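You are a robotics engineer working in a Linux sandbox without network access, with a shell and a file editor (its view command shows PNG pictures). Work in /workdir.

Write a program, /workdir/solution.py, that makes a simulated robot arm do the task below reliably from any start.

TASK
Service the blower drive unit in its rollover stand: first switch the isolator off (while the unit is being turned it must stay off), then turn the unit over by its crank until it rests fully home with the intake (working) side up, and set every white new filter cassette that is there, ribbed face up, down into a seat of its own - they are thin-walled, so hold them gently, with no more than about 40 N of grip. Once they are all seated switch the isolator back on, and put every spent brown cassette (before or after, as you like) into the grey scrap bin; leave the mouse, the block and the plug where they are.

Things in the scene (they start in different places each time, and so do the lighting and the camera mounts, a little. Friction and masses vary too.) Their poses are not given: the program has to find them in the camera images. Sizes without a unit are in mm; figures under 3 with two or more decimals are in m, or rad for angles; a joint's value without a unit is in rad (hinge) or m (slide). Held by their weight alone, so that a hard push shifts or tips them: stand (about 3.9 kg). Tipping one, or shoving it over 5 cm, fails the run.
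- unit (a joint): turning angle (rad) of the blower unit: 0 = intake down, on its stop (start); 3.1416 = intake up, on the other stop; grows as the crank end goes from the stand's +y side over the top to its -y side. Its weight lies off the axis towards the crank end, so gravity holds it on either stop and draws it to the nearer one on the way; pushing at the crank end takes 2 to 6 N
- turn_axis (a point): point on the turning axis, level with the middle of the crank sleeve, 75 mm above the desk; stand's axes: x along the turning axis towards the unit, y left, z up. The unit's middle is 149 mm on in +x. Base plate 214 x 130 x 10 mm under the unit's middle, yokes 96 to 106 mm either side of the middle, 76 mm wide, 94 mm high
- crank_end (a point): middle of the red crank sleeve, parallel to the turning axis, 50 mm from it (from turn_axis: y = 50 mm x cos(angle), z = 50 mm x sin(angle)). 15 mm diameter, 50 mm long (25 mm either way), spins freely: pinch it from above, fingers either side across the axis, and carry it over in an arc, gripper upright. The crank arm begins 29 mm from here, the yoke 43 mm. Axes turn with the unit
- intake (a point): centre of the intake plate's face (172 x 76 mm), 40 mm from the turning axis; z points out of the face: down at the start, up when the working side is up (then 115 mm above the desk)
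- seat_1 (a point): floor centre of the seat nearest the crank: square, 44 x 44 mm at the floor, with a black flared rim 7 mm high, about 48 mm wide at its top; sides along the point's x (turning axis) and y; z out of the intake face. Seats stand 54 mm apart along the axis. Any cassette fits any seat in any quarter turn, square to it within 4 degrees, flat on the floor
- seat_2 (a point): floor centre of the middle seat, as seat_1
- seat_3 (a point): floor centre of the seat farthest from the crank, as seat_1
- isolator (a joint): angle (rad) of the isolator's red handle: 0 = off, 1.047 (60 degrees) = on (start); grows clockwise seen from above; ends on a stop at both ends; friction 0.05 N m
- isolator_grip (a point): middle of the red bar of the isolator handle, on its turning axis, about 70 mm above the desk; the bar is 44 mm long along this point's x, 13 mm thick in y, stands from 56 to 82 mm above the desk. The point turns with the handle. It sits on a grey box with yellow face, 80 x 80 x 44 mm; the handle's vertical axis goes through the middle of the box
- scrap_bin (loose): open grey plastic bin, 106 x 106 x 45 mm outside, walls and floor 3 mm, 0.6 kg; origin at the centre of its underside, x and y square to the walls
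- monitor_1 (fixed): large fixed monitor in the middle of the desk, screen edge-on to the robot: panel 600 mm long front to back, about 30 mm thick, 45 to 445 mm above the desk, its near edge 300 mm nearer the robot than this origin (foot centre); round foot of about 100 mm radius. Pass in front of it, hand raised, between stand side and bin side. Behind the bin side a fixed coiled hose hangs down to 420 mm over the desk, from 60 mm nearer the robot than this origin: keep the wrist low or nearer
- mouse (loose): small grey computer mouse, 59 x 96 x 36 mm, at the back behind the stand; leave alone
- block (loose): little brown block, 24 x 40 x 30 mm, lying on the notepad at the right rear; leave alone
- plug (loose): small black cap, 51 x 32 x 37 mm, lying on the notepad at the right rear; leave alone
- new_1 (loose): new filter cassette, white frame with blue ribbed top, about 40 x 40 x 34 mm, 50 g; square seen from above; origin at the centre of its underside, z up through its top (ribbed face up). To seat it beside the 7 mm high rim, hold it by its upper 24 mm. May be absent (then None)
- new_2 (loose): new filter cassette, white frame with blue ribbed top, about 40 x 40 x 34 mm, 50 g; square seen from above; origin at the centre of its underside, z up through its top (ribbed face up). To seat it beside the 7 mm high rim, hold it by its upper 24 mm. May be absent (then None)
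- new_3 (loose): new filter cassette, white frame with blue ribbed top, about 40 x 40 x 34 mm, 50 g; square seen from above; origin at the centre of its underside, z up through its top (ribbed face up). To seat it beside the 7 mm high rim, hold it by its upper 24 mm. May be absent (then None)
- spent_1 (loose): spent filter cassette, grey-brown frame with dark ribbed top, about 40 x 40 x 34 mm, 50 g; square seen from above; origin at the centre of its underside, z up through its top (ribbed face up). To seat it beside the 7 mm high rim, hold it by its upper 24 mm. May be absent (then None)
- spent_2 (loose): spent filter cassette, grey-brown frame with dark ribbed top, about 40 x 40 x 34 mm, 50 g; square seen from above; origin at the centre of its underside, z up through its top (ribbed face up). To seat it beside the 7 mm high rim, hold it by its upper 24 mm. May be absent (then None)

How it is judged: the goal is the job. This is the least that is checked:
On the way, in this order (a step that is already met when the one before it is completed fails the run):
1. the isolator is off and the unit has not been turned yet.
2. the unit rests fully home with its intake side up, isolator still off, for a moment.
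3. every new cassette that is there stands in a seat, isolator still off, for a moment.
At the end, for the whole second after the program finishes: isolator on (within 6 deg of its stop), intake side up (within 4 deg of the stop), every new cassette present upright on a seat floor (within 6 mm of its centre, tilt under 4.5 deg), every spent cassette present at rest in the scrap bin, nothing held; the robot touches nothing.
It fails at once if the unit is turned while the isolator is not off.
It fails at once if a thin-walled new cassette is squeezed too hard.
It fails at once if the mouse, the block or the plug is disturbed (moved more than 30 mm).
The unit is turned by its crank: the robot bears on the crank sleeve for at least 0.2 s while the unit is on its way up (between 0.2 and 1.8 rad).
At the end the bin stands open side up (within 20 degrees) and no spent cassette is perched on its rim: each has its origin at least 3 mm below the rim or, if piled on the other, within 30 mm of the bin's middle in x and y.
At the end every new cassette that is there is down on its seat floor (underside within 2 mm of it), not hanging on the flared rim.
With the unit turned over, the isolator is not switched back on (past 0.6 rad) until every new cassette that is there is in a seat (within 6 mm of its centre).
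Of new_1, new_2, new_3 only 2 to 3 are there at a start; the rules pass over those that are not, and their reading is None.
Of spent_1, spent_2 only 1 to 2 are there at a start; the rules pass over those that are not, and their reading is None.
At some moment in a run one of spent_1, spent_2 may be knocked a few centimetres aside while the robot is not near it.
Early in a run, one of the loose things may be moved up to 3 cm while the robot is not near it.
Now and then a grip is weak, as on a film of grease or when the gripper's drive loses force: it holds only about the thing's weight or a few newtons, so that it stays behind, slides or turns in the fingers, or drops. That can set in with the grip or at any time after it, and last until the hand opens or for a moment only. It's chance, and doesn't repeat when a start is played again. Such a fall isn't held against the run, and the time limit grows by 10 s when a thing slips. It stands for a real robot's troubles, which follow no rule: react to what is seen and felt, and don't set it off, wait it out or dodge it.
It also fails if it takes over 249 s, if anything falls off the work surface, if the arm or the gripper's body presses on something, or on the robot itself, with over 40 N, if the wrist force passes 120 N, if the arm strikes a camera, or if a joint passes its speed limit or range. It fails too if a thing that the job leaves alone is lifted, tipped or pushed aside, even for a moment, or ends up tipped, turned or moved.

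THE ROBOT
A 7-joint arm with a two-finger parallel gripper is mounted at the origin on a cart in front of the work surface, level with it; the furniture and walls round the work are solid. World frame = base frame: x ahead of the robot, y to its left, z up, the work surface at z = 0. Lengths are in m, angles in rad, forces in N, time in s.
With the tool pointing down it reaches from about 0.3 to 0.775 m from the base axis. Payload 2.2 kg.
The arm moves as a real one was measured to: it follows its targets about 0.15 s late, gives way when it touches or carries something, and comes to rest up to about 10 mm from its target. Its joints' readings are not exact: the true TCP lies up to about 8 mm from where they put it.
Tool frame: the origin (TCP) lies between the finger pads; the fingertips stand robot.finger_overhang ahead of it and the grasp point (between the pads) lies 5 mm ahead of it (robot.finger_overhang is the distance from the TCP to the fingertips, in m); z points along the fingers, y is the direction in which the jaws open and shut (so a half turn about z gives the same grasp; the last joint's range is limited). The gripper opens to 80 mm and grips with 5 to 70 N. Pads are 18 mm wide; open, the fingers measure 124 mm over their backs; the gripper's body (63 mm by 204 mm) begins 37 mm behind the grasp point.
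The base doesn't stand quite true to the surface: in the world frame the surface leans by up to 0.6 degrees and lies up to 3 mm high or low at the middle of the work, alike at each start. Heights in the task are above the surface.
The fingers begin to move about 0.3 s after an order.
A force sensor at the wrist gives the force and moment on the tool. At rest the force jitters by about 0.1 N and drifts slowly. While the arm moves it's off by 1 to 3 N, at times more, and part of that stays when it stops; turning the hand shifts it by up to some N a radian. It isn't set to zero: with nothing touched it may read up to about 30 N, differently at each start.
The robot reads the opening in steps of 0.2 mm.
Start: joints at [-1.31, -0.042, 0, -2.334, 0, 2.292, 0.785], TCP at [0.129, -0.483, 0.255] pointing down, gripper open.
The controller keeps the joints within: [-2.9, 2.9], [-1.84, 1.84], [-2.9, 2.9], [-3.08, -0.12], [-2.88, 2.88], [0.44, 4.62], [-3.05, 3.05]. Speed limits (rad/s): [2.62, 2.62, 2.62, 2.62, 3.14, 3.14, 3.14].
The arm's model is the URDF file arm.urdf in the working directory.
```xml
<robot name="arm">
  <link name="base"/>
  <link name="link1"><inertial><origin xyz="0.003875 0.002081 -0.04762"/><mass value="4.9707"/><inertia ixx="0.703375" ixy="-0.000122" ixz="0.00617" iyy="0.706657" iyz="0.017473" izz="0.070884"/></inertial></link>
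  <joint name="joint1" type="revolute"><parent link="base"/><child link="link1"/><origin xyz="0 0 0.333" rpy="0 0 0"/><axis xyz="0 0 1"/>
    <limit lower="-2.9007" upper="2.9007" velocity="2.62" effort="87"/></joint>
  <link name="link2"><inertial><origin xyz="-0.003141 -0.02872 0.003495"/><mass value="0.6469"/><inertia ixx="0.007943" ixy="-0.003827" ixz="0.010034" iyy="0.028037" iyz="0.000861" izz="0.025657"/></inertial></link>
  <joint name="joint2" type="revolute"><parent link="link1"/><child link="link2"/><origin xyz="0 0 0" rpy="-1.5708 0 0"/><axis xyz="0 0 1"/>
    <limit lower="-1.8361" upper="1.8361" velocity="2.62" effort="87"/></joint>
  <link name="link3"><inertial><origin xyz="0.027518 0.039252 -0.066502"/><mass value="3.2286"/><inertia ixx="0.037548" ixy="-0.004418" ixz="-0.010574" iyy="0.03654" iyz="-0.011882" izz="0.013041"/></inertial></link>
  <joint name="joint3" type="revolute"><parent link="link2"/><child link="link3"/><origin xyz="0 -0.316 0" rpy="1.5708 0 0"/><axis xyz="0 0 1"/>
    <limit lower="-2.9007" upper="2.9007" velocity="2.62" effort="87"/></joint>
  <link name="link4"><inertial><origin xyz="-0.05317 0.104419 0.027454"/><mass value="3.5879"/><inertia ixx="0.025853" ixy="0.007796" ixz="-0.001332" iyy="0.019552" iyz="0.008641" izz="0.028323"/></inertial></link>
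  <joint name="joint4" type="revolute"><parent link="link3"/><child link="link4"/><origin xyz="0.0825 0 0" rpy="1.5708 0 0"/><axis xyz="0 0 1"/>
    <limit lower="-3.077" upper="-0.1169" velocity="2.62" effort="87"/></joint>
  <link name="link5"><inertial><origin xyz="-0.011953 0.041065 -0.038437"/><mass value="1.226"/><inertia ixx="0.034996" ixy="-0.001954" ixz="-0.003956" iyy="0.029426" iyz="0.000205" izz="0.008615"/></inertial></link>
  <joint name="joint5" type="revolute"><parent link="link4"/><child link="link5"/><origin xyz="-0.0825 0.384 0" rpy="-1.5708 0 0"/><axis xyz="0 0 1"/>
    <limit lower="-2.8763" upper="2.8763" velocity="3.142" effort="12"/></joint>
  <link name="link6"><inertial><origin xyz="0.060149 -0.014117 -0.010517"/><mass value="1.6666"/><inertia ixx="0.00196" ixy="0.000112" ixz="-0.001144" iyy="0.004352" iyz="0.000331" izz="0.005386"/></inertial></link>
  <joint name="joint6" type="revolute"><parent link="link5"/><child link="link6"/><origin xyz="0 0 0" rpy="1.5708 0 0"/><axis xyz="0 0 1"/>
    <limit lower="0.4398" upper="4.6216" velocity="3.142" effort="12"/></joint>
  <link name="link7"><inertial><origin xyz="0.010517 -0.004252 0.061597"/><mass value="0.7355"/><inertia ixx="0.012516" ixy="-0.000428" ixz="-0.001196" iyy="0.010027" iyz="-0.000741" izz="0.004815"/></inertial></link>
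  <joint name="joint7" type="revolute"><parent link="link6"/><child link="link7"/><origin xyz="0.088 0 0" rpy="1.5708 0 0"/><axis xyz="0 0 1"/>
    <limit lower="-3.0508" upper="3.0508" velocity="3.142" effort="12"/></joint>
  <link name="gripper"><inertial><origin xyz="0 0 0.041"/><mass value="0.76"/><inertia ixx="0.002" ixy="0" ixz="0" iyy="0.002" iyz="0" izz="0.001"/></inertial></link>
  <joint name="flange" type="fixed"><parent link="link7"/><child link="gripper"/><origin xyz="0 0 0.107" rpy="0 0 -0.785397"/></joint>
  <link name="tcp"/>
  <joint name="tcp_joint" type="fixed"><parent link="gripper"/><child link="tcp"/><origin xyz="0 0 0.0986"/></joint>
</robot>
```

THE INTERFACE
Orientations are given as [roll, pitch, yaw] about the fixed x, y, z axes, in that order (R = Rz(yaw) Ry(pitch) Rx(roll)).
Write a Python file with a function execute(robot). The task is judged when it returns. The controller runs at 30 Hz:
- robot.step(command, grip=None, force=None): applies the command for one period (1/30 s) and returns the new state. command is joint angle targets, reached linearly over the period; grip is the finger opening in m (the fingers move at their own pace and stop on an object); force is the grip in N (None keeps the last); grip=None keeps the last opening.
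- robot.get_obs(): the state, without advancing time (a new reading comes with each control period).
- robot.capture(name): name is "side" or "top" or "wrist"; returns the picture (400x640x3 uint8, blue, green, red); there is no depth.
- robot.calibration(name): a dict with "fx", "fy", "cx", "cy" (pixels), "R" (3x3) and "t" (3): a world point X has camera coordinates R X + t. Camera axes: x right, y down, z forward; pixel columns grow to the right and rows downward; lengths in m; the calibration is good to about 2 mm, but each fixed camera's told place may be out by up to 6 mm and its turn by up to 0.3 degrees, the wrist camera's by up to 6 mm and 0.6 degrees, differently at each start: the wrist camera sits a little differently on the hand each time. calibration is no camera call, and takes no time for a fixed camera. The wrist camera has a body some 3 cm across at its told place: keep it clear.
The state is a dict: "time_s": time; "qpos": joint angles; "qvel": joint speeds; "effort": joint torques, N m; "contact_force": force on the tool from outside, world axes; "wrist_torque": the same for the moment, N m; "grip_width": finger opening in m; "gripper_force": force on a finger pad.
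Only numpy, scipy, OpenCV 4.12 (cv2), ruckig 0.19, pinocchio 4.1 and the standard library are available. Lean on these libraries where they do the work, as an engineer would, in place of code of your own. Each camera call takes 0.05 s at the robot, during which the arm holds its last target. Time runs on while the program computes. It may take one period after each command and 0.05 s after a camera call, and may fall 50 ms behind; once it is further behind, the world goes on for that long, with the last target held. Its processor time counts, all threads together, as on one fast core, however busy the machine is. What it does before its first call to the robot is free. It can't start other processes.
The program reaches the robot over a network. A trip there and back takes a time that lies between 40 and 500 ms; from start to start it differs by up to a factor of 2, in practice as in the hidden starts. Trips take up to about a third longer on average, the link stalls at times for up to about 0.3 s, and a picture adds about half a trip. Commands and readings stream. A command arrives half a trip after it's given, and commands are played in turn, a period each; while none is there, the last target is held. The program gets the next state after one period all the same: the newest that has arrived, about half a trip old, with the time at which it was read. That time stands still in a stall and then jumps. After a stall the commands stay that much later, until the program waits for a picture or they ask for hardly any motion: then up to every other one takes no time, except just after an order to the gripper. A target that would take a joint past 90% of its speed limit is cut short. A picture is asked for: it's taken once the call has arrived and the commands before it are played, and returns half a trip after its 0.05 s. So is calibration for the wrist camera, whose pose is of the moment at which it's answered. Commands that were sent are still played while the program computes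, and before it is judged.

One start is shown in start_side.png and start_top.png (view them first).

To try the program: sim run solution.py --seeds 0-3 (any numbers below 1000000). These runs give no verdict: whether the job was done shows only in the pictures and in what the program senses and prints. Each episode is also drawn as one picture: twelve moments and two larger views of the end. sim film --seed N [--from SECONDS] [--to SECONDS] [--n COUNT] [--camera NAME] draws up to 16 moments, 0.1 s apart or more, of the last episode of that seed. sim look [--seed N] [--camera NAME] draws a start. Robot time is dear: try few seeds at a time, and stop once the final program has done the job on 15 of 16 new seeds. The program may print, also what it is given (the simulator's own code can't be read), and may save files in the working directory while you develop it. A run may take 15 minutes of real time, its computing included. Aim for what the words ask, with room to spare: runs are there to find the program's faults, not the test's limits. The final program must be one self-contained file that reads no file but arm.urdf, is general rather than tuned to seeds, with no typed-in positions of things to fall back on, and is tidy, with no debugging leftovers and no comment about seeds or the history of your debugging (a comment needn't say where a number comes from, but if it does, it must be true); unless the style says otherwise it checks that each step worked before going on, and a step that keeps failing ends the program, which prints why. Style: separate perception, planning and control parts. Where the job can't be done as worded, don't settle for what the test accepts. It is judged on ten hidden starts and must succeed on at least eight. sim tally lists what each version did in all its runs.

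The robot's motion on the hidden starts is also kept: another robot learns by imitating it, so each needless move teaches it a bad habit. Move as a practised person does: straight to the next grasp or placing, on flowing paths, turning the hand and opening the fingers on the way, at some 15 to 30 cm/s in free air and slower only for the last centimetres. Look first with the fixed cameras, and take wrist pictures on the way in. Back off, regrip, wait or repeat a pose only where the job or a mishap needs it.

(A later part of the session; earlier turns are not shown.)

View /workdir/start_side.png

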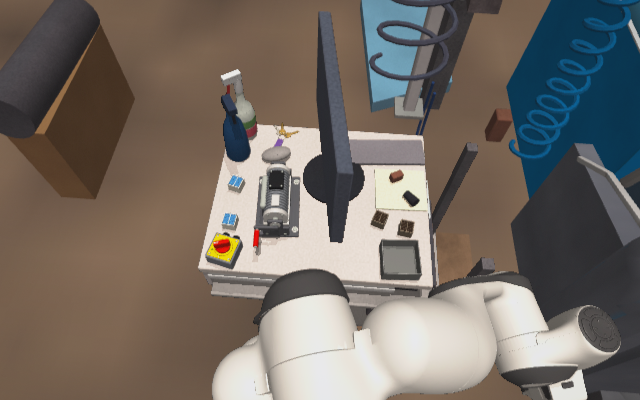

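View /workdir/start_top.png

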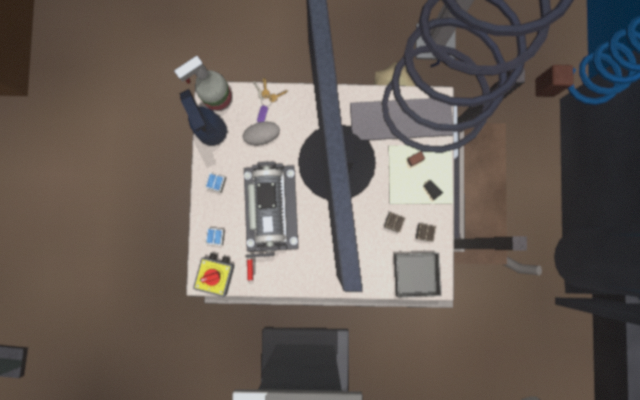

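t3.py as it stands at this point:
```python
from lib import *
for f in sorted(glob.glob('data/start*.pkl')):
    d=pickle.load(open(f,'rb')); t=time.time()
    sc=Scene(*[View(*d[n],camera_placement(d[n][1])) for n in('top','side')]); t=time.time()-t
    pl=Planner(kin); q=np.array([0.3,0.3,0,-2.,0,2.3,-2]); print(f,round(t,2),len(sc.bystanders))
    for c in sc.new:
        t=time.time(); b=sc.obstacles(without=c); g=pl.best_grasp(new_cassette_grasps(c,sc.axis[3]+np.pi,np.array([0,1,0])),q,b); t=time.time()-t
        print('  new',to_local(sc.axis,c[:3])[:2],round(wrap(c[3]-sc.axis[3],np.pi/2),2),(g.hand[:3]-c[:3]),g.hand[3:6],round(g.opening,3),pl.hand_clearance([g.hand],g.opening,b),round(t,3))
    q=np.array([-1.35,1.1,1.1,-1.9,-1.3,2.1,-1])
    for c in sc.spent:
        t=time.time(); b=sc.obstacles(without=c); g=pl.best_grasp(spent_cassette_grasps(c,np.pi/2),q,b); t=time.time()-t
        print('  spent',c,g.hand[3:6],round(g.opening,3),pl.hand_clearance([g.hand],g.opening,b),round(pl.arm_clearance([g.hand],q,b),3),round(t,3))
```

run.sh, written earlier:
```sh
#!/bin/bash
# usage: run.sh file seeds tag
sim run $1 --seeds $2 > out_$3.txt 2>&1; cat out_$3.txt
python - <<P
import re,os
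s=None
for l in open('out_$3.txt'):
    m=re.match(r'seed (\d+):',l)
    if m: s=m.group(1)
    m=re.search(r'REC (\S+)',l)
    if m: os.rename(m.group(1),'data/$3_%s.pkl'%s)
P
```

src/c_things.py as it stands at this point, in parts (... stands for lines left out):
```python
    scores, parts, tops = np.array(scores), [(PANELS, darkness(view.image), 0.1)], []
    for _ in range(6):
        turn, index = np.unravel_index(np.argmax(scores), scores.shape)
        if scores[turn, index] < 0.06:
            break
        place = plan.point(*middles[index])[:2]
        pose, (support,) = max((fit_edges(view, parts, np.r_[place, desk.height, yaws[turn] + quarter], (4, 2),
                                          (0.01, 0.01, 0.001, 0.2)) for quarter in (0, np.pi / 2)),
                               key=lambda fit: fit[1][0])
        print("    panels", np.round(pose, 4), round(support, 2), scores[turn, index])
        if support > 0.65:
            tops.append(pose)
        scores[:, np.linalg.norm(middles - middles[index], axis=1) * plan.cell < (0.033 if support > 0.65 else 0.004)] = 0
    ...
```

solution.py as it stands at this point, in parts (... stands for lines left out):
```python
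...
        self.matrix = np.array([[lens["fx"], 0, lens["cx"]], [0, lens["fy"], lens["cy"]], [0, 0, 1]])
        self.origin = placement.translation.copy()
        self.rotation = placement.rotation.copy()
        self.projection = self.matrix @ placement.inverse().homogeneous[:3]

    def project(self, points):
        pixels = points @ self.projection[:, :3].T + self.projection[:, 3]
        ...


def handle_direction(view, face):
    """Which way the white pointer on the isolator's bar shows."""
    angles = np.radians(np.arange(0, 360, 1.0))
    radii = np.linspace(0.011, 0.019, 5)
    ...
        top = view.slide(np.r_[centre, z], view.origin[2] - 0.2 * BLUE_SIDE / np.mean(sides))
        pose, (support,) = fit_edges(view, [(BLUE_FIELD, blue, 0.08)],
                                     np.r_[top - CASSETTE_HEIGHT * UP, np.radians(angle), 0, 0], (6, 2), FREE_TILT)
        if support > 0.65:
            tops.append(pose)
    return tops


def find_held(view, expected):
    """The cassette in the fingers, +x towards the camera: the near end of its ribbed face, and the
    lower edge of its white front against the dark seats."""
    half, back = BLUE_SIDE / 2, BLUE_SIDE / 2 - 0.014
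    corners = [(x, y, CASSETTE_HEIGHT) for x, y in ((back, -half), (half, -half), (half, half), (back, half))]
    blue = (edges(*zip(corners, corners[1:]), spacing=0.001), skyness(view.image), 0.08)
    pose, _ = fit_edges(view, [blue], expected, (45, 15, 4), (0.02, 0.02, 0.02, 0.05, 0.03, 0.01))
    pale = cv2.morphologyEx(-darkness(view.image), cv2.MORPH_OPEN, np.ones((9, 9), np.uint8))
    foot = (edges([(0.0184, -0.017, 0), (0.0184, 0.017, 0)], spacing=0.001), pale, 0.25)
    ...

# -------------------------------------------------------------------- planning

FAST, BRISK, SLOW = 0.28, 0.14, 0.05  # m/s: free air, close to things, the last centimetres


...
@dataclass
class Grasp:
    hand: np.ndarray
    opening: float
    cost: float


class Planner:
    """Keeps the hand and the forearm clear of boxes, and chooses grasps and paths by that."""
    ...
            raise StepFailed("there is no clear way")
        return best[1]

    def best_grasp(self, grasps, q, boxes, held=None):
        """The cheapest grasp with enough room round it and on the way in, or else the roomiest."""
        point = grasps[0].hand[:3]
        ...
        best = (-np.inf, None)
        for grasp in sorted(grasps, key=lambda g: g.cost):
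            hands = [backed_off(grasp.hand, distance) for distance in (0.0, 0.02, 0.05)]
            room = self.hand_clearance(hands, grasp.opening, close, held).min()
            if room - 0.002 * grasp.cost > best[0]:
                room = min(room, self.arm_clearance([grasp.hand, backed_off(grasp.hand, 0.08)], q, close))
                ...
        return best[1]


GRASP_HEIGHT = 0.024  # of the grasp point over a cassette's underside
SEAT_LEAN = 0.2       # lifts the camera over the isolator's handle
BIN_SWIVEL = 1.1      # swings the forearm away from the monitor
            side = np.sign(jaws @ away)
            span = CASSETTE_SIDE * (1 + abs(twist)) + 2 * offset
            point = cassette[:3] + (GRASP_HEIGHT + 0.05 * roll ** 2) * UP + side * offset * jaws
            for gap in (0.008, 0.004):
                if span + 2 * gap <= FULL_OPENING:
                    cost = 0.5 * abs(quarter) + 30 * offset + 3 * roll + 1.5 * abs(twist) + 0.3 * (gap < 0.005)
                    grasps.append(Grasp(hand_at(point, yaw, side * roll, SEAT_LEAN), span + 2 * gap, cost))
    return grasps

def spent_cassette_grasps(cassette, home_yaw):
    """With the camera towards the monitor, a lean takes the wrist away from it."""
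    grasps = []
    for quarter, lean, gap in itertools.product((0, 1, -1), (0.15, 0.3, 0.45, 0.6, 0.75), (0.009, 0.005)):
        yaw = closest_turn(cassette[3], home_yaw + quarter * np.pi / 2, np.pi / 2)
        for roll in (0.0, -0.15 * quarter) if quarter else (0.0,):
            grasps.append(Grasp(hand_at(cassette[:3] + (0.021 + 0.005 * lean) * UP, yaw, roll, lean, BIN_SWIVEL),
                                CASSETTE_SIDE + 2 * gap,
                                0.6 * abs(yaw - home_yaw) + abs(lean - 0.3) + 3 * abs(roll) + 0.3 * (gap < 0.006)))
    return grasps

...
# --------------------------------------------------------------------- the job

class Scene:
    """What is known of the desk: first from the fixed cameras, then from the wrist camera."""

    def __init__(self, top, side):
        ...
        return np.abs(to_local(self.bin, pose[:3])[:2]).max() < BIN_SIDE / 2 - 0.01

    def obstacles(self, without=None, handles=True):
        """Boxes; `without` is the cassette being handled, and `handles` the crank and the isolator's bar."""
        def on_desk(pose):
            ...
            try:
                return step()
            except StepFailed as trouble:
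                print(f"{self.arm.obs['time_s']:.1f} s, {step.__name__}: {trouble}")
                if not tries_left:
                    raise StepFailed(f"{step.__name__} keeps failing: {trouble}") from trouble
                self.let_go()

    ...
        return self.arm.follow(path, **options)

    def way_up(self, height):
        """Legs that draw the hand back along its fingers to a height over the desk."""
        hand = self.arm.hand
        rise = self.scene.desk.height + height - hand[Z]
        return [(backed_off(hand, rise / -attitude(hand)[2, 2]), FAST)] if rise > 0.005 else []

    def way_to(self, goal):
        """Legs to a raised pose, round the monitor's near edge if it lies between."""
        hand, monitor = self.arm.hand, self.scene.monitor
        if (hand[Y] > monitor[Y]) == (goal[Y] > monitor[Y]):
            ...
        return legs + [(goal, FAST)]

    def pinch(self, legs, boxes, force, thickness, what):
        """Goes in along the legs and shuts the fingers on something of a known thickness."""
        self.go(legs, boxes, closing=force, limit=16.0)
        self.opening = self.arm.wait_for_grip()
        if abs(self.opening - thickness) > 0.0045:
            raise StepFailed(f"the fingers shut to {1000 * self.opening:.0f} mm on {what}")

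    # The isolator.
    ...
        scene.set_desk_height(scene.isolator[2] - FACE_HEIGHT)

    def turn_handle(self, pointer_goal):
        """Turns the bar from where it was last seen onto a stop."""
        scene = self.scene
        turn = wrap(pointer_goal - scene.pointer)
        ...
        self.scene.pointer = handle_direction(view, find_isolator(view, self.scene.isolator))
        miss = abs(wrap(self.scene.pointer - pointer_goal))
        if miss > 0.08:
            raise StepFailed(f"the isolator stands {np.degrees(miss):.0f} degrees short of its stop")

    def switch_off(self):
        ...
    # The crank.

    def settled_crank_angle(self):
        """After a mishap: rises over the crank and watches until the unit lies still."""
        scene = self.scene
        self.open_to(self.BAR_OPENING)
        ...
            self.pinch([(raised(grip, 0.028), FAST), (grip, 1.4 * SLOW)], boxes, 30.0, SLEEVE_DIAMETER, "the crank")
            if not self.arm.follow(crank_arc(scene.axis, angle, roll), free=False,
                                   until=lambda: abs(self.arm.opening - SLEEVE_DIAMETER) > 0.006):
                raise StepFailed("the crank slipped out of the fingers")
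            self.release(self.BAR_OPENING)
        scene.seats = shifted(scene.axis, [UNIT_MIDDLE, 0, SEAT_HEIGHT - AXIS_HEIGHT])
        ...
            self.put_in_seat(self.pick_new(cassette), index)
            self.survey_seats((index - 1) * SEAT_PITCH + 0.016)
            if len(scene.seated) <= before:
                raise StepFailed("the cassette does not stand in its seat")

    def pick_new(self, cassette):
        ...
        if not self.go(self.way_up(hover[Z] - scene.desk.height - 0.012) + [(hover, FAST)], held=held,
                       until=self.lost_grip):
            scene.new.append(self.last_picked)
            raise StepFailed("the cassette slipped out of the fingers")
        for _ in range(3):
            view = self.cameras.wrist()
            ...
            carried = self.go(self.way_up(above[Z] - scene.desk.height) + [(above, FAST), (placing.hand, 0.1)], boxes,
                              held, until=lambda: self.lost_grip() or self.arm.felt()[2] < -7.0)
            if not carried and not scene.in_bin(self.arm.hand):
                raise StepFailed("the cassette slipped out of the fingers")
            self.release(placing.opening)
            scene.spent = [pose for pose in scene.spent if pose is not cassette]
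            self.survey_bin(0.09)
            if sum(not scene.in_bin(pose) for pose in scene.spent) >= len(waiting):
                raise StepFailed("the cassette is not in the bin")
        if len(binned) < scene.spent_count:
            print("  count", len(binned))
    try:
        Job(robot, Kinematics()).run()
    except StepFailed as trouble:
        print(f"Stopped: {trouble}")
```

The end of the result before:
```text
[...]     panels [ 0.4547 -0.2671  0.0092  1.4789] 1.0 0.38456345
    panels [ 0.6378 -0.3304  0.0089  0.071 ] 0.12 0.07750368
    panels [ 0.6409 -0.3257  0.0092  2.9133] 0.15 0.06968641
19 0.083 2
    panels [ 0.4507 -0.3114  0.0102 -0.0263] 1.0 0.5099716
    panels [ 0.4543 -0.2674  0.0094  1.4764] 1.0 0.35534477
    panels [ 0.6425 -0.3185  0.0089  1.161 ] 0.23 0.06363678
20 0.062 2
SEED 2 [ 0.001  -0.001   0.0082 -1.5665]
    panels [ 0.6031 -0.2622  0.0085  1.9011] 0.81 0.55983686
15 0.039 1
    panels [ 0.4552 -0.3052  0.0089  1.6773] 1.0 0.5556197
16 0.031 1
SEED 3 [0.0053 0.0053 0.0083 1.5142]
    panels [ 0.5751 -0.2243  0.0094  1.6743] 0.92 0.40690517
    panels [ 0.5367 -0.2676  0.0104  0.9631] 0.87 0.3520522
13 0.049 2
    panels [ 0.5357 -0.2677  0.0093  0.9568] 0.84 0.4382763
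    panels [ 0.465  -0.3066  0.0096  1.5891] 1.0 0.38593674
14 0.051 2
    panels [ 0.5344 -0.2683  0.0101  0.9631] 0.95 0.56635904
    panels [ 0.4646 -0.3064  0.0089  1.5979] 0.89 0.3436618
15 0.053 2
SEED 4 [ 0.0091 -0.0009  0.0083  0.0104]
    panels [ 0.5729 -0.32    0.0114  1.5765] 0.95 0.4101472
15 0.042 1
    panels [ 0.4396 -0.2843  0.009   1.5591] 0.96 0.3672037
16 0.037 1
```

```bash
cd /workdir; python - <<'E'
def rep(a,b):
    global s
    assert a in s,a
    s=s.replace(a,b)
s=open('src/c_things.py').read()
rep("if scores[turn, index] < 0.06:","if scores[turn, index] < 0.13:")
rep('''        print("    panels", np.round(pose, 4), round(support, 2), scores[turn, index])\n''','')
rep('''        if support > 0.65:
            tops.append(pose)
    return tops


def find_held''','''        if support > 0.65:
            tops.append(pose)
    return tops


def is_seated(cassette, seat):
    offset = to_local(seat, to_world(cassette, CASSETTE_HEIGHT * UP)) - CASSETTE_HEIGHT * UP
    return (np.abs(offset[:2]).max() < 0.005 and offset[2] < 0.0045 and np.hypot(*cassette[4:]) < 0.1
            and abs(wrap(cassette[3] - seat[3], np.pi / 2)) < 0.12)


def find_held''')
open('src/c_things.py','w').write(s)
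s=open('src/d_plan.py').read()
rep('''    opening: float
    cost: float
''','''    opening: float
    cost: float
    gap: float = np.inf  # between a pad and the cassette, going in
''')
rep("room = self.hand_clearance(hands, grasp.opening, close, held).min()","room = min(grasp.gap, self.hand_clearance(hands, grasp.opening, close, held).min())")
rep(" + 1.5 * abs(twist) + 0.3 * (gap < 0.005)"," + 1.5 * abs(twist)")
rep("span + 2 * gap, cost))","span + 2 * gap, cost, gap))")
rep("for gap in (0.008, 0.004):","for gap in (0.008, 0.0055, 0.0035):")
rep("(0.009, 0.005)):","(0.009, 0.005, 0.003)):")
rep("+ 3 * abs(roll) + 0.3 * (gap < 0.006)))","+ 3 * abs(roll) - 60 * gap, gap))")
rep("(0.15, 0.3, 0.45, 0.6, 0.75)","(0.15, 0.3, 0.45, 0.6, 0.75)")
open('src/d_plan.py','w').write(s)
E
cat > src/f_job.py <<'E'


# --------------------------------------------------------------------- the job

class Scene:
    """What is known of the desk: first from the fixed cameras, then from the wrist camera."""

    def __init__(self, top, side):
        self.desk = find_desk(top)
        self.monitor = find_monitor(top)
        self.isolator = find_isolator(top)
        self.pointer = handle_direction(side, find_isolator(side))
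        self.axis = find_stand(top)
        self.seats = None
        self.seated = {}  # seat index -> pose of the cassette in it
        self.new = max(find_new(top, self.desk), find_new(side, self.desk), key=len)
        self.new_count = len(self.new)
        self.spent = min((self.spent_in(view) for view in (top, side)), key=len)
        self.spent_count = max(len(self.spent), 1)
        if not 2 <= self.new_count <= 3:
            raise StepFailed(f"{self.new_count} new cassettes are in sight, not two or three")
        self.bin = find_bin(top, shifted(self.monitor, [0.05, -0.21, 0]))
        self.bystanders = self.bystanders_in(top)
        self.camera_shift = np.zeros(3)

    def spent_in(self, view):
        return [pose for pose in find_spent(view, self.desk) if pose[Y] < self.monitor[Y]]

    def bystanders_in(self, top):
        return find_bystanders(top, self.desk, [
            (self.isolator, 0.06), (self.bin, 0.08), (shifted(self.monitor, [0.3, 0, 0]), 0.13),
            *[(shifted(self.axis, [x, 0, 0]), 0.085) for x in (0.0, 0.1, 0.2)],
            *[(pose, 0.03) for pose in self.spent + self.new]])

    def refresh_bin_side(self, top):
        """Things may have been moved since the first look."""
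        top.move(self.camera_shift)
        self.bin = find_bin(top, self.bin) + np.r_[self.desk.height * UP, 0]
        seen = sorted(self.spent_in(top), key=lambda pose: min(flat_distance(pose, old) for old in self.spent or [pose]))
        self.spent = [pose + np.r_[self.desk.height * UP, 0] for pose in seen[:self.spent_count]] or self.spent
        self.bystanders = [b for b in self.bystanders_in(top) if b.pose[Y] < self.monitor[Y]]

    def align(self, shift):
        """Moves what the top camera saw to where the arm finds it."""
        self.camera_shift[:2] += shift
        self.desk.outline += shift
        for pose in [self.monitor, self.axis, self.bin, *self.new, *self.spent, *[b.pose for b in self.bystanders]]:
            pose[:2] += shift

    def set_desk_height(self, z):
        self.desk.height = z
        self.axis[2] = z + AXIS_HEIGHT
        self.monitor[2] = self.bin[2] = z

    def in_bin(self, pose):
        return np.abs(to_local(self.bin, pose[:3])[:2]).max() < BIN_SIDE / 2 - 0.014

    def empty_seats(self):
        return [i for i in range(3) if i not in self.seated]

    def obstacles(self, without=None, handles=True):
        """Boxes, the monitor's first. `without`: the cassette in hand; `handles`: the crank and the isolator's bar."""
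        def on_desk(pose):
            return np.r_[pose[:2], self.desk.height, pose[3]]

        stand, isolator = on_desk(self.axis), on_desk(self.isolator)
        wall = (BIN_SIDE - BIN_WALL) / 2
        boxes = [box(shifted(self.monitor, MONITOR_BOTTOM * UP), 0.6, 0.03, MONITOR_TOP - MONITOR_BOTTOM, x=0.3),
                 box(np.r_[self.desk.outline.mean(axis=0), self.desk.height - 0.1, 0],
                     *np.ptp(self.desk.outline, axis=0), 0.1),
                 box(stand, 0.214, 0.130, 0.014, x=UNIT_MIDDLE),
                 box(stand, 0.212, 0.076, 0.094, x=UNIT_MIDDLE),
                 box(stand, 0.172, 0.076, SEAT_HEIGHT, x=UNIT_MIDDLE),
                 box(isolator, 0.08, 0.08, FACE_HEIGHT),
                 *[box(self.bin, BIN_SIDE, BIN_WALL, BIN_HEIGHT, y=y) for y in (-wall, wall)],
                 *[box(self.bin, BIN_WALL, BIN_SIDE, BIN_HEIGHT, x=x) for x in (-wall, wall)],
                 *[box(on_desk(b.pose), b.length, b.width, 1.2 * max(b.width, 0.035)) for b in self.bystanders],
                 *[cassette_box(pose) for pose in self.new + self.spent + list(self.seated.values())
                   if pose is not without]]
        if handles:
            boxes += [box(isolator, 0.044, 0.044, BAR_TOP), box(stand, 0.07, 0.125, 0.085, x=0.007)]
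        return np.array(boxes)


class Job:
    BAR_OPENING = 0.040     # for the isolator's bar and the crank sleeve
    CASSETTE_FORCE = 20.0
    TOUCH = 7.0             # N along the fingers that means the load has landed

    def __init__(self, robot, kin):
        self.planner = Planner(kin)
        self.arm = Arm(robot, kin)
        self.cameras = Cameras(robot, self.arm)
        self.scene = Scene(self.cameras.fixed("top"), self.cameras.fixed("side"))
        self.opening = FULL_OPENING
        self.carrying = False
        self.off_yaw = None      # the pointer's direction on the off stop
        self.crank_view = None   # a fresh picture of the crank, if there is one
        self.in_sight = []       # loose new cassettes in the last picture
        self.scrapped = 0

    def run(self):
        self.attempt(self.switch_off, 4)
        self.attempt(self.turn_unit, 4)
        self.attempt(self.seat_cassettes, 8)
        self.attempt(self.switch_on, 4)
        self.attempt(self.scrap_cassettes, 6)

    def attempt(self, step, tries):
        for tries_left in reversed(range(tries)):
            try:
                return step()
            except StepFailed as trouble:
                print(f"{self.arm.obs['time_s']:.1f} s, {step.__name__}: {trouble}")
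                self.let_go()
                if not tries_left:
                    raise StepFailed(f"{step.__name__} keeps failing: {trouble}") from trouble

    # Moving and gripping.

    def open_to(self, opening):
        self.opening = opening
        self.arm.grip(opening)

    def release(self, opening):
        self.opening, self.carrying = opening, False
        self.arm.release(opening)

    def lost_grip(self):
        return self.arm.opening < self.opening - 0.008

    def landed(self):
        return self.arm.felt()[2] < -self.TOUCH

    def let_go(self):
        """Frees the hand after a mishap; a cassette that is still held is first set down."""
        if self.carrying and not self.lost_grip():
            down = raised(self.arm.hand, self.scene.desk.height + GRASP_HEIGHT - self.arm.hand[Z])
            self.arm.follow(flow(self.arm.hand, [(down, SLOW)]), until=self.landed, limit=np.inf)
        if self.arm.opening > 0.004 and self.arm.obs["gripper_force"] > 0.5:
            self.release(min(FULL_OPENING, self.arm.opening + 0.014))
        self.carrying = False

    def go(self, legs, boxes=None, held=None, **options):
        boxes = self.scene.obstacles() if boxes is None else boxes
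        path = self.planner.route(self.arm.hand, self.arm.q, legs, self.opening, boxes, held)
        return self.arm.follow(path, **options)

    def way_up(self, height):
        """Legs that draw the hand back along its fingers to a height over the desk."""
        hand = self.arm.hand
        rise = self.scene.desk.height + height - hand[Z]
        return [(backed_off(hand, rise / -attitude(hand)[2, 2]), FAST)] if rise > 0.005 else []

    def way_to(self, goal):
        """Legs to a raised pose, round the monitor's near edge if it lies between."""
        hand, monitor = self.arm.hand, self.scene.monitor
        if (hand[Y] > monitor[Y]) == (goal[Y] > monitor[Y]):
            return [(goal, FAST)]
        corners = [monitor[:3] + [-0.135, y, 0.2] for y in sorted((-0.17, 0.16), reverse=hand[Y] > goal[Y])]
        lengths = np.cumsum(np.linalg.norm(np.diff([hand[:3], *corners, goal[:3]], axis=0), axis=1))
        legs = [(np.r_[corner, hand[3:] + (goal[3:] - hand[3:]) * done / lengths[-1]], FAST)
                for corner, done in zip(corners, lengths)]
        return legs + [(goal, FAST)]

    def pinch(self, legs, boxes, force, thickness, what):
        """Goes in along the legs and shuts the fingers on something of a known thickness."""
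        self.go(legs, boxes, closing=force, limit=16.0)
        self.opening = self.arm.wait_for_grip()
        if not -0.003 < self.opening - thickness < 0.006:
            raise StepFailed(f"the fingers shut to {1000 * self.opening:.0f} mm on {what}")

    def pick(self, cassette, grasps, approach):
        """Grips a cassette, coming in from `approach` behind it. Returns its frame in the hand's."""
        scene = self.scene
        boxes = scene.obstacles(without=cassette)
        grasp = self.planner.best_grasp(grasps, self.arm.q, boxes)
        print("  grasp", np.round(grasp.hand, 3), np.round(grasp.hand[:3] - cassette[:3], 4), round(grasp.opening, 3), self.planner.hand_clearance([grasp.hand], grasp.opening, boxes), round(self.planner.arm_clearance([grasp.hand], self.arm.q, boxes), 3))  # DEBUG
        self.open_to(grasp.opening)
        legs = [(backed_off(grasp.hand, 0.022), FAST), (grasp.hand, CAREFUL)]
        if approach:
            legs.insert(0, (backed_off(grasp.hand, approach), FAST))
        self.pinch(legs, boxes, self.CASSETTE_FORCE, CASSETTE_SIDE - 0.001, "a cassette")
        self.carrying = True
        scene.new, scene.spent = ([pose for pose in poses if pose is not cassette] for poses in (scene.new, scene.spent))
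        return held_frame(self.arm.actual(), cassette)

    # The isolator.

    def bar_hand(self, height):
        """Over the isolator with the jaws across its bar, the camera on the robot's side."""
        scene = self.scene
        return hand_at(scene.isolator[:3] + (height - FACE_HEIGHT) * UP, closest_turn(scene.pointer, 0.8 * np.pi, np.pi))

    def look_at_isolator(self):
        scene = self.scene
        self.open_to(self.BAR_OPENING)
        self.go(self.way_up(0.12) + self.way_to(self.bar_hand(0.145)), scene.obstacles(handles=False))
        view = self.cameras.wrist()
        face = find_isolator(view, scene.isolator)
        scene.align(face[:2] - scene.isolator[:2])
        scene.set_desk_height(face[2] - FACE_HEIGHT)
        scene.isolator, scene.pointer = face, handle_direction(view, face)

    def turn_handle(self, pointer_goal):
        """Turns the bar from where it was last seen onto a stop."""
        turn = wrap(pointer_goal - self.scene.pointer)
        if abs(turn) < 0.05:
            return
        grip = self.bar_hand(0.073)
        self.open_to(self.BAR_OPENING)
        self.pinch([(raised(grip, 0.03), FAST), (grip, CAREFUL)], self.scene.obstacles(handles=False),
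                   20.0, BAR_THICKNESS, "the isolator's bar")
        turned = grip.copy()
        turned[YAW] += turn + 0.04 * np.sign(turn)
        self.arm.follow(flow(grip, [(turned, SLOW)]), free=False)
        self.release(self.BAR_OPENING)

    def check_handle(self, view, pointer_goal):
        self.scene.pointer = handle_direction(view, find_isolator(view, self.scene.isolator))
        miss = abs(wrap(self.scene.pointer - pointer_goal))
        print("  handle", round(miss, 3))  # DEBUG
        if miss > 0.08:
            raise StepFailed(f"the isolator stands {np.degrees(miss):.0f} degrees short of its stop")

    def switch_off(self):
        scene = self.scene
        self.look_at_isolator()
        if self.off_yaw is None:
            self.off_yaw = closest_turn(scene.isolator[3], scene.pointer + ISOLATOR_TRAVEL, np.pi / 2)
        self.turn_handle(self.off_yaw)
        # Half way to the crank, one picture shows both the handle and the sleeve.
        sleeve = to_world(scene.axis, [0, CRANK_RADIUS, 0])
        between = np.r_[(sleeve[:2] + scene.isolator[:2]) / 2, scene.desk.height + 0.15]
        self.go(self.way_up(0.115) + [(hand_at(between, scene.axis[3] + np.pi, lean=0.1), FAST)],
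                scene.obstacles(handles=False))
        self.crank_view = self.cameras.wrist()
        self.check_handle(self.crank_view, self.off_yaw)

    def switch_on(self):
        scene = self.scene
        on_yaw = self.off_yaw - ISOLATOR_TRAVEL
        if flat_distance(self.arm.hand, scene.isolator) < 0.04:
            self.look_at_isolator()
        self.turn_handle(on_yaw)
        self.go(self.way_up(0.15) or [(self.arm.hand, FAST)], scene.obstacles(handles=False))
        self.check_handle(self.cameras.wrist(), on_yaw)

    # The crank.

    def settled_crank_angle(self):
        """After a mishap: rises over the crank and watches until the unit lies still."""
        scene = self.scene
        self.open_to(self.BAR_OPENING)
        over = hand_at(to_world(scene.axis, [0, 0.025, 0.115]), scene.axis[3] + np.pi, lean=0.15)
        self.go(self.way_up(0.16) + [(over, FAST)], scene.obstacles(handles=False))
        previous = np.inf
        for _ in range(10):
            view = self.cameras.wrist()
            angle = crank_angle(view, scene.axis)
            print("  crank", round(angle, 2))  # DEBUG
            if abs(angle - previous) < 0.03:
                break
            previous = angle
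            self.arm.wait(0.4)
        return angle, view

    def turn_unit(self):
        scene = self.scene
        (angle, view), self.crank_view = (0.0, self.crank_view) if self.crank_view else self.settled_crank_angle(), None
        if angle < 0.5:
            angle = 0.0
            sleeve = find_sleeve(view, scene.axis[2], to_world(scene.axis, [0, CRANK_RADIUS, 0]))
            scene.axis = shifted(np.r_[sleeve[:3], scene.axis[3]], [0, -CRANK_RADIUS, 0])
        if angle < np.pi - 0.5:
            boxes = scene.obstacles(handles=False)
            arc = crank_arc(scene.axis, angle, self.planner.crank_roll(scene.axis, boxes[0]))
            print("  roll", arc[-1][ROLL], np.round(scene.axis, 4))  # DEBUG
            self.pinch([(raised(arc[0], 0.028), FAST), (arc[0], CAREFUL)], boxes, 30.0, SLEEVE_DIAMETER, "the crank")
            if not self.arm.follow(arc, free=False, until=self.lost_grip):
                raise StepFailed("the crank slipped out of the fingers")
            self.release(self.BAR_OPENING)
        scene.seats = shifted(scene.axis, [UNIT_MIDDLE, 0, SEAT_HEIGHT - AXIS_HEIGHT])
        self.survey_seats(0.045, boxes=scene.obstacles(handles=False))  # the seats only fit if they face up

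    # The new cassettes.

    def survey_seats(self, along, across=0.055, height=0.08, boxes=None):
        """Looks from between the unit and the row of cassettes."""
        scene = self.scene
        over = hand_at(to_world(scene.seats, [along, across, height]), scene.seats[3] + np.pi, lean=SEAT_LEAN)
        self.go(self.way_up(0.175 if scene.seated else 0.135) + [(over, FAST)], boxes)
        self.take_stock(self.cameras.wrist())

    def take_stock(self, view):
        """Notes which new cassettes stand in a seat, and where the others are."""
        scene = self.scene
        tops = [top for top in find_tops(view) if top[2] > scene.desk.height - 0.015]
        seats = seat_centres(scene.seats)
        in_view = [i for i in range(3) if view.shows(to_world(seats[i], BLUE_FIELD[0] * [1.15, 1.15, 1])).all()]
        for i in in_view:
            scene.seated.pop(i, None)
        covered = [i for i in range(3) if any(flat_distance(top, seats[i]) < 0.03 for top in tops)]
        bare = [i for i in scene.empty_seats() if i not in covered]
        if set(bare) & set(in_view):
            scene.seats = find_seats(view, scene.seats, bare, 0.004)
            scene.axis = shifted(scene.seats, [-UNIT_MIDDLE, 0, AXIS_HEIGHT - SEAT_HEIGHT])
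            scene.set_desk_height(scene.seats[2] - SEAT_HEIGHT)
            seats = seat_centres(scene.seats)
        print("  seats", np.round(scene.seats, 4), in_view)  # DEBUG
        self.in_sight = []
        for top in tops:
            index = min(range(3), key=lambda i: flat_distance(top, seats[i]))
            print("  top", np.round(to_local(seats[index], top[:3]) * 1000, 1), np.round([wrap(top[3] - seats[index][3], np.pi / 2), *top[4:]], 3))  # DEBUG
            if is_seated(top, seats[index]):
                scene.seated[index] = top
            elif abs(top[2] - scene.desk.height) < 0.007 and np.hypot(*top[4:]) < 0.1:
                face = view.slide(to_world(top, CASSETTE_HEIGHT * UP), scene.desk.height + CASSETTE_HEIGHT)
                self.in_sight.append(np.r_[face - CASSETTE_HEIGHT * UP, top[3]])
            else:
                self.in_sight.append(top)
        unseen = [pose for pose in scene.new if all(flat_distance(pose, other) > 0.04 for other in self.in_sight)]
        scene.new = self.in_sight + unseen[:max(scene.new_count - len(scene.seated) - len(self.in_sight), 0)]

    def look_for_new(self):
        """After a mishap: looks from where the hand is, then from ever better places."""
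        scene = self.scene
        self.open_to(0.07)
        if self.arm.hand[Z] < scene.desk.height + 0.125:
            self.go(self.way_up(0.135))
        if abs(to_local(scene.seats, self.arm.hand[:3])[1]) > 0.1:
            self.take_stock(self.cameras.wrist())
        for along, across, height in ((0.03, 0.055, 0.08), (-0.03, 0.055, 0.08), (0.02, 0.02, 0.16), (0.02, 0.12, 0.16)):
            if len(scene.seated) == scene.new_count or (self.in_sight and len(scene.new) + len(scene.seated) == scene.new_count):
                return
            self.survey_seats(along, across, height)
        if not self.in_sight and len(scene.seated) < scene.new_count:
            raise StepFailed("a new cassette is nowhere to be seen ribbed face up")

    def seat_cassettes(self):
        scene = self.scene
        while len(scene.seated) < scene.new_count:
            if not self.in_sight:
                self.look_for_new()
                continue
            cassette = max(self.in_sight, key=lambda pose: (pose[2] > scene.desk.height + 0.05, pose[X]))
            self.in_sight = []
            # The far seats come first, so that the camera keeps the empty ones in view.
            before = len(scene.seated)
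            index = scene.empty_seats()[scene.new_count - before - 1]
            away = turn_z(scene.seats[3])[:, 1] * np.sign(to_local(scene.seats, cassette[:3])[1])
            held = self.pick(cassette, new_cassette_grasps(cassette, scene.seats[3] + np.pi, away),
                             0.12 if cassette[2] < scene.desk.height + 0.05 else 0.05)
            self.put_in_seat(held, index)
            self.survey_seats((index - 1) * SEAT_PITCH + 0.016)
            if len(scene.seated) <= before:
                raise StepFailed("the cassette does not stand in its seat")

    def put_in_seat(self, held, index):
        scene = self.scene
        seat = seat_centres(scene.seats)[index]

        def hand_for(height, beyond=0.0):
            return hand_placing(held, shifted(seat, [beyond, 0, height]) + [0, 0, 0, np.pi])

        hover = hand_for(0.046, beyond=0.008)  # a little beyond the seat, so that the camera sees into it
        legs = self.way_up(hover[Z] - scene.desk.height - 0.012) + [(hover, FAST)]
        for _ in range(3):
            if not self.go(legs, held=held, until=self.lost_grip):
                raise StepFailed("the cassette slipped out of the fingers")
            view = self.cameras.wrist()
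            hand = hand_frame(self.arm.actual())
            if self.lost_grip():
                raise StepFailed("the cassette slipped out of the fingers")
            try:
                seen = find_held(view, pose_of(hand * held))
                print("  held", np.round(1000 * (seen - pose_of(hand * held)), 1))  # DEBUG
                held = hand.inverse() * frame_of(seen)
                seats = find_seats(view.above(to_world(seen, UNDERSIDE)), scene.seats, scene.empty_seats(), 0.002)
                print("  seats", np.round(1000 * (seats - scene.seats), 1))  # DEBUG
                seat = seat_centres(seats)[index]
            except StepFailed as trouble:
                print(f"{trouble}; going by feel")
            self.arm.follow(flow(self.arm.hand, [(hand_for(0.013), BRISK), (hand_for(0.0), SLOW)], 0.6),
                            until=lambda: self.landed() or self.lost_grip())
            self.arm.wait(0.2)
            print("  short", np.round(1000 * (self.arm.actual() - hand_for(0.0)), 1), np.round(self.arm.felt(), 1))  # DEBUG
            if self.arm.actual()[Z] - hand_for(0.0)[Z] < 0.005 or self.lost_grip():
                break
            legs = [(hand_for(0.046, beyond=0.008), BRISK)]  # it stands on the rim
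        self.release(0.058)
        scene.seated[index] = seat

    # The spent cassettes.

    def survey_bin(self, clear_height, middle=None, height=0.16):
        """Looks at the bin and the desk behind it. Returns the picture and the cassettes that stand upright."""
        scene = self.scene
        if middle is None:
            places = np.array([scene.bin[:2]] + [pose[:2] for pose in scene.spent if not scene.in_bin(pose)])
            middle = (places.min(axis=0) + places.max(axis=0)) / 2
        over = hand_at((middle[0], min(middle[1] - 0.04, scene.monitor[Y] - 0.17), scene.desk.height + height),
                       np.pi / 2, lean=0.3, swivel=BIN_SWIVEL)
        self.go(self.way_up(clear_height) + self.way_to(over), scene.obstacles(handles=False))
        view = self.cameras.wrist()
        tops = find_spent_tops(view, scene.desk, middle)
        print("  spent", np.round(tops, 4).tolist())  # DEBUG
        return view, tops

    def arrive_at_bin(self):
        scene = self.scene
        scene.refresh_bin_side(self.cameras.fixed("top"))
        self.open_to(0.058)
        view, tops = self.survey_bin(0.12)
        shifts = [top[:2] - nearest(scene.spent, top)[:2] for top in tops if scene.spent]
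        shifts = [shift for shift in shifts if np.linalg.norm(shift) < 0.018]
        if shifts:
            scene.align(np.mean(shifts, axis=0))
        was = scene.bin  # DEBUG
        try:
            scene.bin = fit_bin(view, scene.bin, (5, 3) if shifts else (14, 5, 3))
        except StepFailed as trouble:
            print(f"{trouble} closely; going by the top camera")
        print("  bin", np.round(scene.bin, 4), np.round(scene.bin - was, 4), np.round(shifts, 4).tolist())  # DEBUG
        scene.spent = tops

    def look_for_spent(self):
        """After a mishap: looks over a wider patch, also for a cassette that has fallen on its side."""
        scene = self.scene
        for offset, height in (([0.07, 0.0], 0.18), ([0.09, 0.04], 0.22), ([0.06, -0.04], 0.22)):
            middle = scene.bin[:2] + offset
            view, scene.spent = self.survey_bin(0.09, middle, height)
            for pose in find_brown_boxes(view, scene.desk, middle):
                if (len(scene.spent) < scene.spent_count and all(flat_distance(pose, top) > 0.03 for top in scene.spent)
                        and all(flat_distance(pose, b.pose) > 0.035 for b in scene.bystanders)):
                    scene.spent.append(pose)
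            self.scrapped = max(self.scrapped, sum(map(scene.in_bin, scene.spent)))
            if self.scrapped >= scene.spent_count or not all(map(scene.in_bin, scene.spent)):
                return
        raise StepFailed("a spent cassette is nowhere to be seen")

    def scrap_cassettes(self):
        scene = self.scene
        if self.arm.hand[Y] > scene.monitor[Y]:
            self.arrive_at_bin()
        else:
            self.open_to(0.058)
            self.look_for_spent()
        scene.spent_count = min(max(scene.spent_count, len(scene.spent)), 2)
        while True:
            waiting = [pose for pose in scene.spent if not scene.in_bin(pose)]
            if not waiting and self.scrapped >= scene.spent_count:
                return
            if not waiting:
                self.look_for_spent()
                continue
            cassette = max(waiting, key=lambda pose: pose[Y])
            self.put_in_bin(self.pick(cassette, spent_cassette_grasps(cassette, np.pi / 2), 0.07))
            scene.spent = self.survey_bin(0.09)[1]
            if sum(not scene.in_bin(pose) for pose in scene.spent) >= len(waiting):
                raise StepFailed("the cassette is not in the bin")
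            self.scrapped += 1

    def put_in_bin(self, held):
        scene = self.scene
        offsets = [0.0] if scene.spent_count == 1 else [-0.0225, 0.0225]
        placing = self.planner.best_grasp(bin_placings(held, scene.bin, self.arm.hand[YAW], 0.051, offsets),
                                          self.arm.q, scene.obstacles(), held)
        print("  place", np.round(placing.hand, 3).tolist(), self.planner.hand_clearance([placing.hand], placing.opening, scene.obstacles(), held))  # DEBUG
        above = raised(placing.hand, BIN_HEIGHT + 0.012)
        self.go(self.way_up(above[Z] - scene.desk.height) + [(above, FAST), (placing.hand, 0.1)], held=held,
                until=lambda: self.lost_grip() or self.landed())
        if self.lost_grip() or not scene.in_bin(self.arm.hand):
            raise StepFailed("the cassette did not reach the bin in the fingers")
        self.release(placing.opening)


def execute(robot):
    kin = Kinematics()
    try:
        Job(robot, kin).run()
    except StepFailed as trouble:
        print(f"Stopped: {trouble}")
E
python - <<'E'
def rep(a,b):
    global s
    assert a in s,a
    s=s.replace(a,b)
s=open('/workdir/src/d_plan.py').read()
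rep("FAST, BRISK, SLOW = 0.28, 0.14, 0.05  # m/s: free air, close to things, the last centimetres","FAST, BRISK, CAREFUL, SLOW = 0.28, 0.14, 0.07, 0.035  # m/s, from free air down to making contact")
rep('''    def best_grasp(''','''    def crank_roll(self, axis, monitor):
        """How far the hand must roll for the gripper's body to clear the monitor when the crank is home."""
        rolls = np.arange(0, 0.61, 0.05)
        room = self.hand_clearance([crank_hand(axis, np.pi, roll) for roll in rolls], SLEEVE_DIAMETER, [monitor])
        return rolls[np.argmax(np.minimum(room, 0.015))]

    def best_grasp(''')
open('/workdir/src/d_plan.py','w').write(s)
s=open('/workdir/src/b_percep.py').read()
rep('''        self.projection = self.matrix @ placement.inverse().homogeneous[:3]
''','''        self.move(np.zeros(3))

    def move(self, shift):
        self.origin = self.origin + shift
        self.projection = self.matrix @ np.c_[self.rotation.T, -self.rotation.T @ self.origin]
''')
open('/workdir/src/b_percep.py','w').write(s)
E
cat > mk.sh <<'E'
cat src/[a-f]_*.py | grep -v '# DEBUG$' > solution.py; cat src/[a-f]_*.py rec.py > dev.py
E
sh mk.sh; python t3.py | awk '{print $1,$(NF-2),$(NF-1),$NF}' | tr '\n' ';'; ./run.sh dev.py 1,3,5,6 r3
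```

```text
data/start0.pkl data/start0.pkl 0.22 7;new 0.079 [0.0068] 0.017;new 0.076 [0.0081] 0.012;new 0.079 [0.0051] 0.028;spent [0.0053] 0.034 0.003;data/start1.pkl data/start1.pkl 0.21 6;new 0.063 [0.0051] 0.007;new 0.074 [0.004] 0.033;spent [0.0092] 0.033 0.003;spent [0.0116] 0.067 0.008;data/start2.pkl data/start2.pkl 0.15 7;new 0.076 [0.0057] 0.014;new 0.079 [0.0074] 0.037;new 0.078 [0.0057] 0.043;spent [0.0087] 0.017 0.006;data/start3.pkl data/start3.pkl 0.17 5;new 0.056 [0.0069] 0.004;new 0.079 [0.0081] 0.023;spent [0.0099] 0.046 0.003;spent [0.0065] 0.065 0.003;data/start4.pkl data/start4.pkl 0.16 5;new 0.079 [0.0082] 0.019;new 0.066 [0.0083] 0.007;new 0.078 [0.0061] 0.019;spent [0.0092] 0.066 0.003;data/start5.pkl data/start5.pkl 0.21 6;new 0.066 [0.0066] 0.009;new 0.073 [0.0054] 0.025;spent [0.0065] 0.066 0.002;data/start6.pkl data/start6.pkl 0.17 7;new 0.056 [0.0059] 0.005;new 0.076 [0.0054] 0.012;spent [0.0091] 0.014 0.005;spent [0.0054] 0.07 0.003;data/start7.pkl data/start7.pkl 0.22 7;new 0.076 [0.0072] 0.014;new 0.076 [0.0053] 0.03;spent [0.0061] 0.035 0.013;spent [0.0086] 0.071 0.005;seed 1: ran (59.47 s, 0.43 s of it while the program computed)
  peaks (forces smoothed over 0.04 s; joint_speed as a share of its limit): {'wrist_N': 14.86, 'joint_speed': 0.69}
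  printed:
      handle 0.021
      roll 0.30000000000000004 [0.4589 0.0681 0.0835 0.0707]
      seats [0.6056 0.0753 0.1257 0.0859] [1, 2]
      top [  24.4  124.3 -115.3] [-0.301 -0.008 -0.002]
      top [  -6.   146.9 -117.5] [-0.189 -0.013  0.005]
      grasp [0.673 0.216 0.039 0.28  0.2   3.096 0.   ] [0.0005 0.01   0.0279] 0.074 [0.00397469] 0.018
    18.4 s, seat_cassettes: there is no clear way
      seats [0.6056 0.0753 0.1257 0.0859] []
      top [  25.4  130.2 -115.4] [-0.073 -0.017 -0.011]
      grasp [0.672 0.222 0.035 0.1   0.2   3.228 0.   ] [-0.0009  0.01    0.0245] 0.079 [0.00511538] 0.021
      held [-3.  -0.8 -0.3 95.5 12.7  8.4]
      seats [ 0.2  0.2 -2.2  7. ]
      short [ 0.   0.2  0.9 -0.3 -1.3 -1.   0.9] [ 0.9  0.3 -1.9]
      seats [0.6057 0.0754 0.1258 0.0867] [0, 1]
      top [ 1.1 -0.7 -0.4] [ 0.006 -0.006 -0.011]
      top [  -6.3  147.4 -118.4] [-0.189 -0.008  0.001]
      grasp [0.533 0.216 0.035 0.    0.2   3.209 0.   ] [0.    0.    0.024] 0.063 [0.00527544] 0.059
      held [ -1.3  -0.6  -2.6 163.2   3.7   8.5]
      seats [ 0.3  0.5 -3.1 11.8]
      short [ 0.2 -0.1  1.6 -0.1 -1.8  0.1  0.5] [ 0.2 -0.2 -1.1]
      seats [0.6057 0.0754 0.1258 0.0867] [0]
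      top [ 1.8 -0.8 -0.6] [ 0.016 -0.012 -0.011]
      handle 0.014
      spent [[0.5789, -0.2317, 0.0106, 1.3916]]
      bin [ 0.4517 -0.2902  0.0108 -0.0854] [-0.0013 -0.0002 -0.     -0.0117] [[0.0003, -0.0109]]
      grasp [ 0.579 -0.232  0.033  0.     0.3    1.392  1.1  ] [0.     0.     0.0225] 0.058 [0.00892268] 0.03
      place [0.454, -0.268, 0.041, 0.001, 0.295, 1.486, 1.1] [0.00699827]
      spent [[0.455, -0.2702, 0.011, 1.4915], [0.5368, -0.2673, 0.0108, 1.9644]]
    50.2 s, scrap_cassettes: the cassette is not in the bin
      spent [[0.4559, -0.2709, 0.0103, 1.4868], [0.5388, -0.2683, 0.011, 1.9546]]
      grasp [ 0.539 -0.268  0.033  0.     0.15   0.384  1.1  ] [0.     0.     0.0218] 0.058 [0.0088581] 0.039
      place [0.45, -0.312, 0.041, -0.001, 0.148, 1.485, 1.1] [0.00207607]
      spent [[0.4551, -0.2701, 0.0111, 1.4956], [0.4502, -0.3144, 0.0106, 3.0572]]
    REC data/run732093999601.pkl
seed 3: ran (55.62 s, 0.39 s of it while the program computed)
  peaks (forces smoothed over 0.04 s; joint_speed as a share of its limit): {'wrist_N': 14.54, 'joint_speed': 0.7}
  printed:
      handle 0.031
      roll 0.35000000000000003 [0.462  0.0684 0.0833 0.0389]
      seats [0.609  0.0706 0.1256 0.0548] [1, 2]
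      top [  15.7  130.3 -115.8] [ 0.169 -0.017 -0.012]
      top [ -12.1  148.  -117.9] [ 0.012 -0.012 -0.017]
      grasp [0.668 0.218 0.035 0.1   0.2   3.365 0.   ] [-0.0031  0.0137  0.0245] 0.079 [0.00628233] 0.028
      held [-1.  -0.6  0.3 13.8 23.1  2.5]
      seats [-0.1 -0.  -2.2  7.2]
      short [-0.  -0.   1.2 -0.3 -1.3  1.2  0.9] [ 0.8 -0.2 -2.1]
      seats [0.6089 0.0706 0.1253 0.0551] [0, 1]
      top [ 1.2 -0.9 -0. ] [ 0.013 -0.013 -0.011]
      top [ -11.8  148.4 -117.9] [ 0.009 -0.006 -0.032]
      grasp [0.534 0.214 0.034 0.    0.2   3.206 0.   ] [0.    0.    0.024] 0.056 [0.00716823] 0.061
      held [-2.9 -0.2 -1.4  0.6  3.9  6.5]
      seats [ 0.1  0.  -2.4  5.8]
      short [ 0.2 -0.1  1.2  0.2 -1.8 -0.2  0.2] [ 0.6  0.1 -1.7]
      seats [0.6089 0.0706 0.1253 0.0551] [0]
      top [ 1.5 -1.2  0.1] [ 0.    -0.013 -0.013]
      handle 0.004
      spent [[0.575, -0.2243, 0.0109, 1.6655], [0.5367, -0.2674, 0.0113, 0.954]]
      bin [ 0.4397 -0.3052  0.0103  0.0662] [-0.0009  0.0017 -0.     -0.0119] [[-0.004, -0.0093], [-0.0028, -0.0083]]
      grasp [ 0.575 -0.224  0.033  0.     0.3    0.095  1.1  ] [0.     0.     0.0225] 0.058 [0.00694467] 0.014
      place [0.462, -0.304, 0.04, -0.003, 0.298, 0.066, 1.1] [0.00699871]
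      spent [[0.5307, -0.2642, 0.0092, 0.9629], [0.4638, -0.3067, 0.0105, 1.6099]]
      grasp [ 0.531 -0.264  0.031  0.     0.15   2.534  1.1  ] [0.     0.     0.0217] 0.058 [0.00504292] 0.03
      place [0.418, -0.307, 0.04, -0.001, 0.149, 3.207, 1.1] [0.00592817]
      spent [[0.4227, -0.3076, 0.01, 1.6336], [0.4636, -0.3066, 0.0104, 1.609]]
    REC data/run716006543134.pkl
seed 5: ran (54.23 s, 0.42 s of it while the program computed)
  peaks (forces smoothed over 0.04 s; joint_speed as a share of its limit): {'wrist_N': 18.25, 'joint_speed': 0.7}
  printed:
      handle 0.028
      roll 0.5 [0.4598 0.0571 0.0831 0.0744]
      seats [0.6064 0.0645 0.126  0.1019] [1, 2]
      top [  25.2  143.2 -116.4] [ 0.119 -0.015 -0.012]
      top [  -5.5  143.2 -117.5] [-0.357 -0.014  0.015]
      grasp [0.669 0.22  0.035 0.    0.2   3.362 0.   ] [-0.0011  0.0049  0.024 ] 0.066 [0.00604165] 0.023
    17.6 s, seat_cassettes: the hand met something on its way
      seats [0.6064 0.0645 0.126  0.1019] []
      top [  28.4  141.2 -106.8] [ 0.112 -0.028 -0.022]
      grasp [0.672 0.223 0.043 0.    0.2   3.355 0.   ] [-0.0021  0.0098  0.024 ] 0.076 [0.0091104] 0.026
    20.7 s, seat_cassettes: the cassette slipped out of the fingers
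      seats [0.6064 0.0645 0.126  0.1019] []
      top [  25.6  154.4 -115.4] [ 0.121 -0.024 -0.025]
      grasp [0.669 0.227 0.035 0.    0.2   3.365 0.   ] [0.    0.    0.024] 0.056 [0.01302159] 0.023
      held [-1.5 -0.3 -1.9 11.1  5.3 -1.6]
      seats [-0.3 -0.2 -2.4  5.5]
      short [-0.  -0.3  0.4  0.1 -1.4  1.4 -0.1] [ 0.3  0.1 -1.3]
      seats [0.6063 0.0659 0.1259 0.1014] [0, 1]
      top [ 1.1 -1.6 -0.5] [ 0.006 -0.008 -0.02 ]
      top [  -6.   143.3 -117.3] [-0.356 -0.006  0.013]
      grasp [0.533 0.212 0.035 0.    0.2   3.057 0.   ] [0.0008 0.01   0.024 ] 0.078 [0.00517013] 0.061
      held [ -3.7  -1.4  -3.7 168.9   6.   20.5]
      seats [-0.  -0.5 -1.8 10.4]
      short [ 0.1 -0.1  0.1 -0.  -0.5  0.3  0.5] [ 0.2  0.2 -1.5]
      seats [0.6063 0.0659 0.1259 0.1014] [0]
      top [ 1.5 -1.4 -0.6] [ 0.012 -0.003 -0.012]
      handle 0.007
      spent [[0.5963, -0.328, 0.0109, 1.7255]]
      bin [ 0.4451 -0.3153  0.0109 -0.0629] [ 0.0015 -0.0008 -0.     -0.004 ] [[-0.0005, -0.0128]]
      grasp [ 0.596 -0.328  0.033  0.     0.3    0.155  1.1  ] [0.     0.     0.0225] 0.058 [0.01160668] 0.068
      place [0.445, -0.315, 0.041, -0.003, 0.296, -0.063, 1.1] [0.00699976]
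      spent [[0.4438, -0.3185, 0.0096, 1.5225]]
    REC data/run730732278234.pkl
seed 6: stopped at 18.13 s: the arm or the gripper's body pressed on something with over 40 N (gripper body/arm wrist3 on spray_blue_c2) (18.13 s, 0.18 s of it while the program computed)
  peaks (forces smoothed over 0.04 s; joint_speed as a share of its limit): {'wrist_N': 41.33, 'joint_speed': 0.53}
  printed:
      handle 0.022
      roll 0.2 [0.4592 0.0764 0.0834 0.0009]
      seats [0.606  0.0728 0.1257 0.0146] [1, 2]
      top [  19.3  143.2 -115.7] [ 0.021 -0.015 -0.009]
      top [  -9.8  135.3 -118.2] [ 0.061 -0.003 -0.013]
      grasp [0.677 0.222 0.035 0.    0.2   3.178 0.   ] [-0.0002  0.005   0.024 ] 0.066 [0.00793914] 0.017
    17.1 s, seat_cassettes: the hand met something on its way
      seats [0.606  0.0728 0.1257 0.0146] []
      top [  20.   144.5 -116.9] [ 0.018 -0.011 -0.027]
      grasp [0.676 0.223 0.035 0.    0.2   3.174 0.   ] [-0.0002  0.005   0.024 ] 0.066 [0.00917602] 0.017
seed 1 drawn, picture: /workdir/pics/film_20_1.png
seed 3 drawn, picture: /workdir/pics/film_20_3.png
seed 5 drawn, picture: /workdir/pics/film_20_5.png
seed 6 drawn, picture: /workdir/pics/film_20_6.png
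4 run
```

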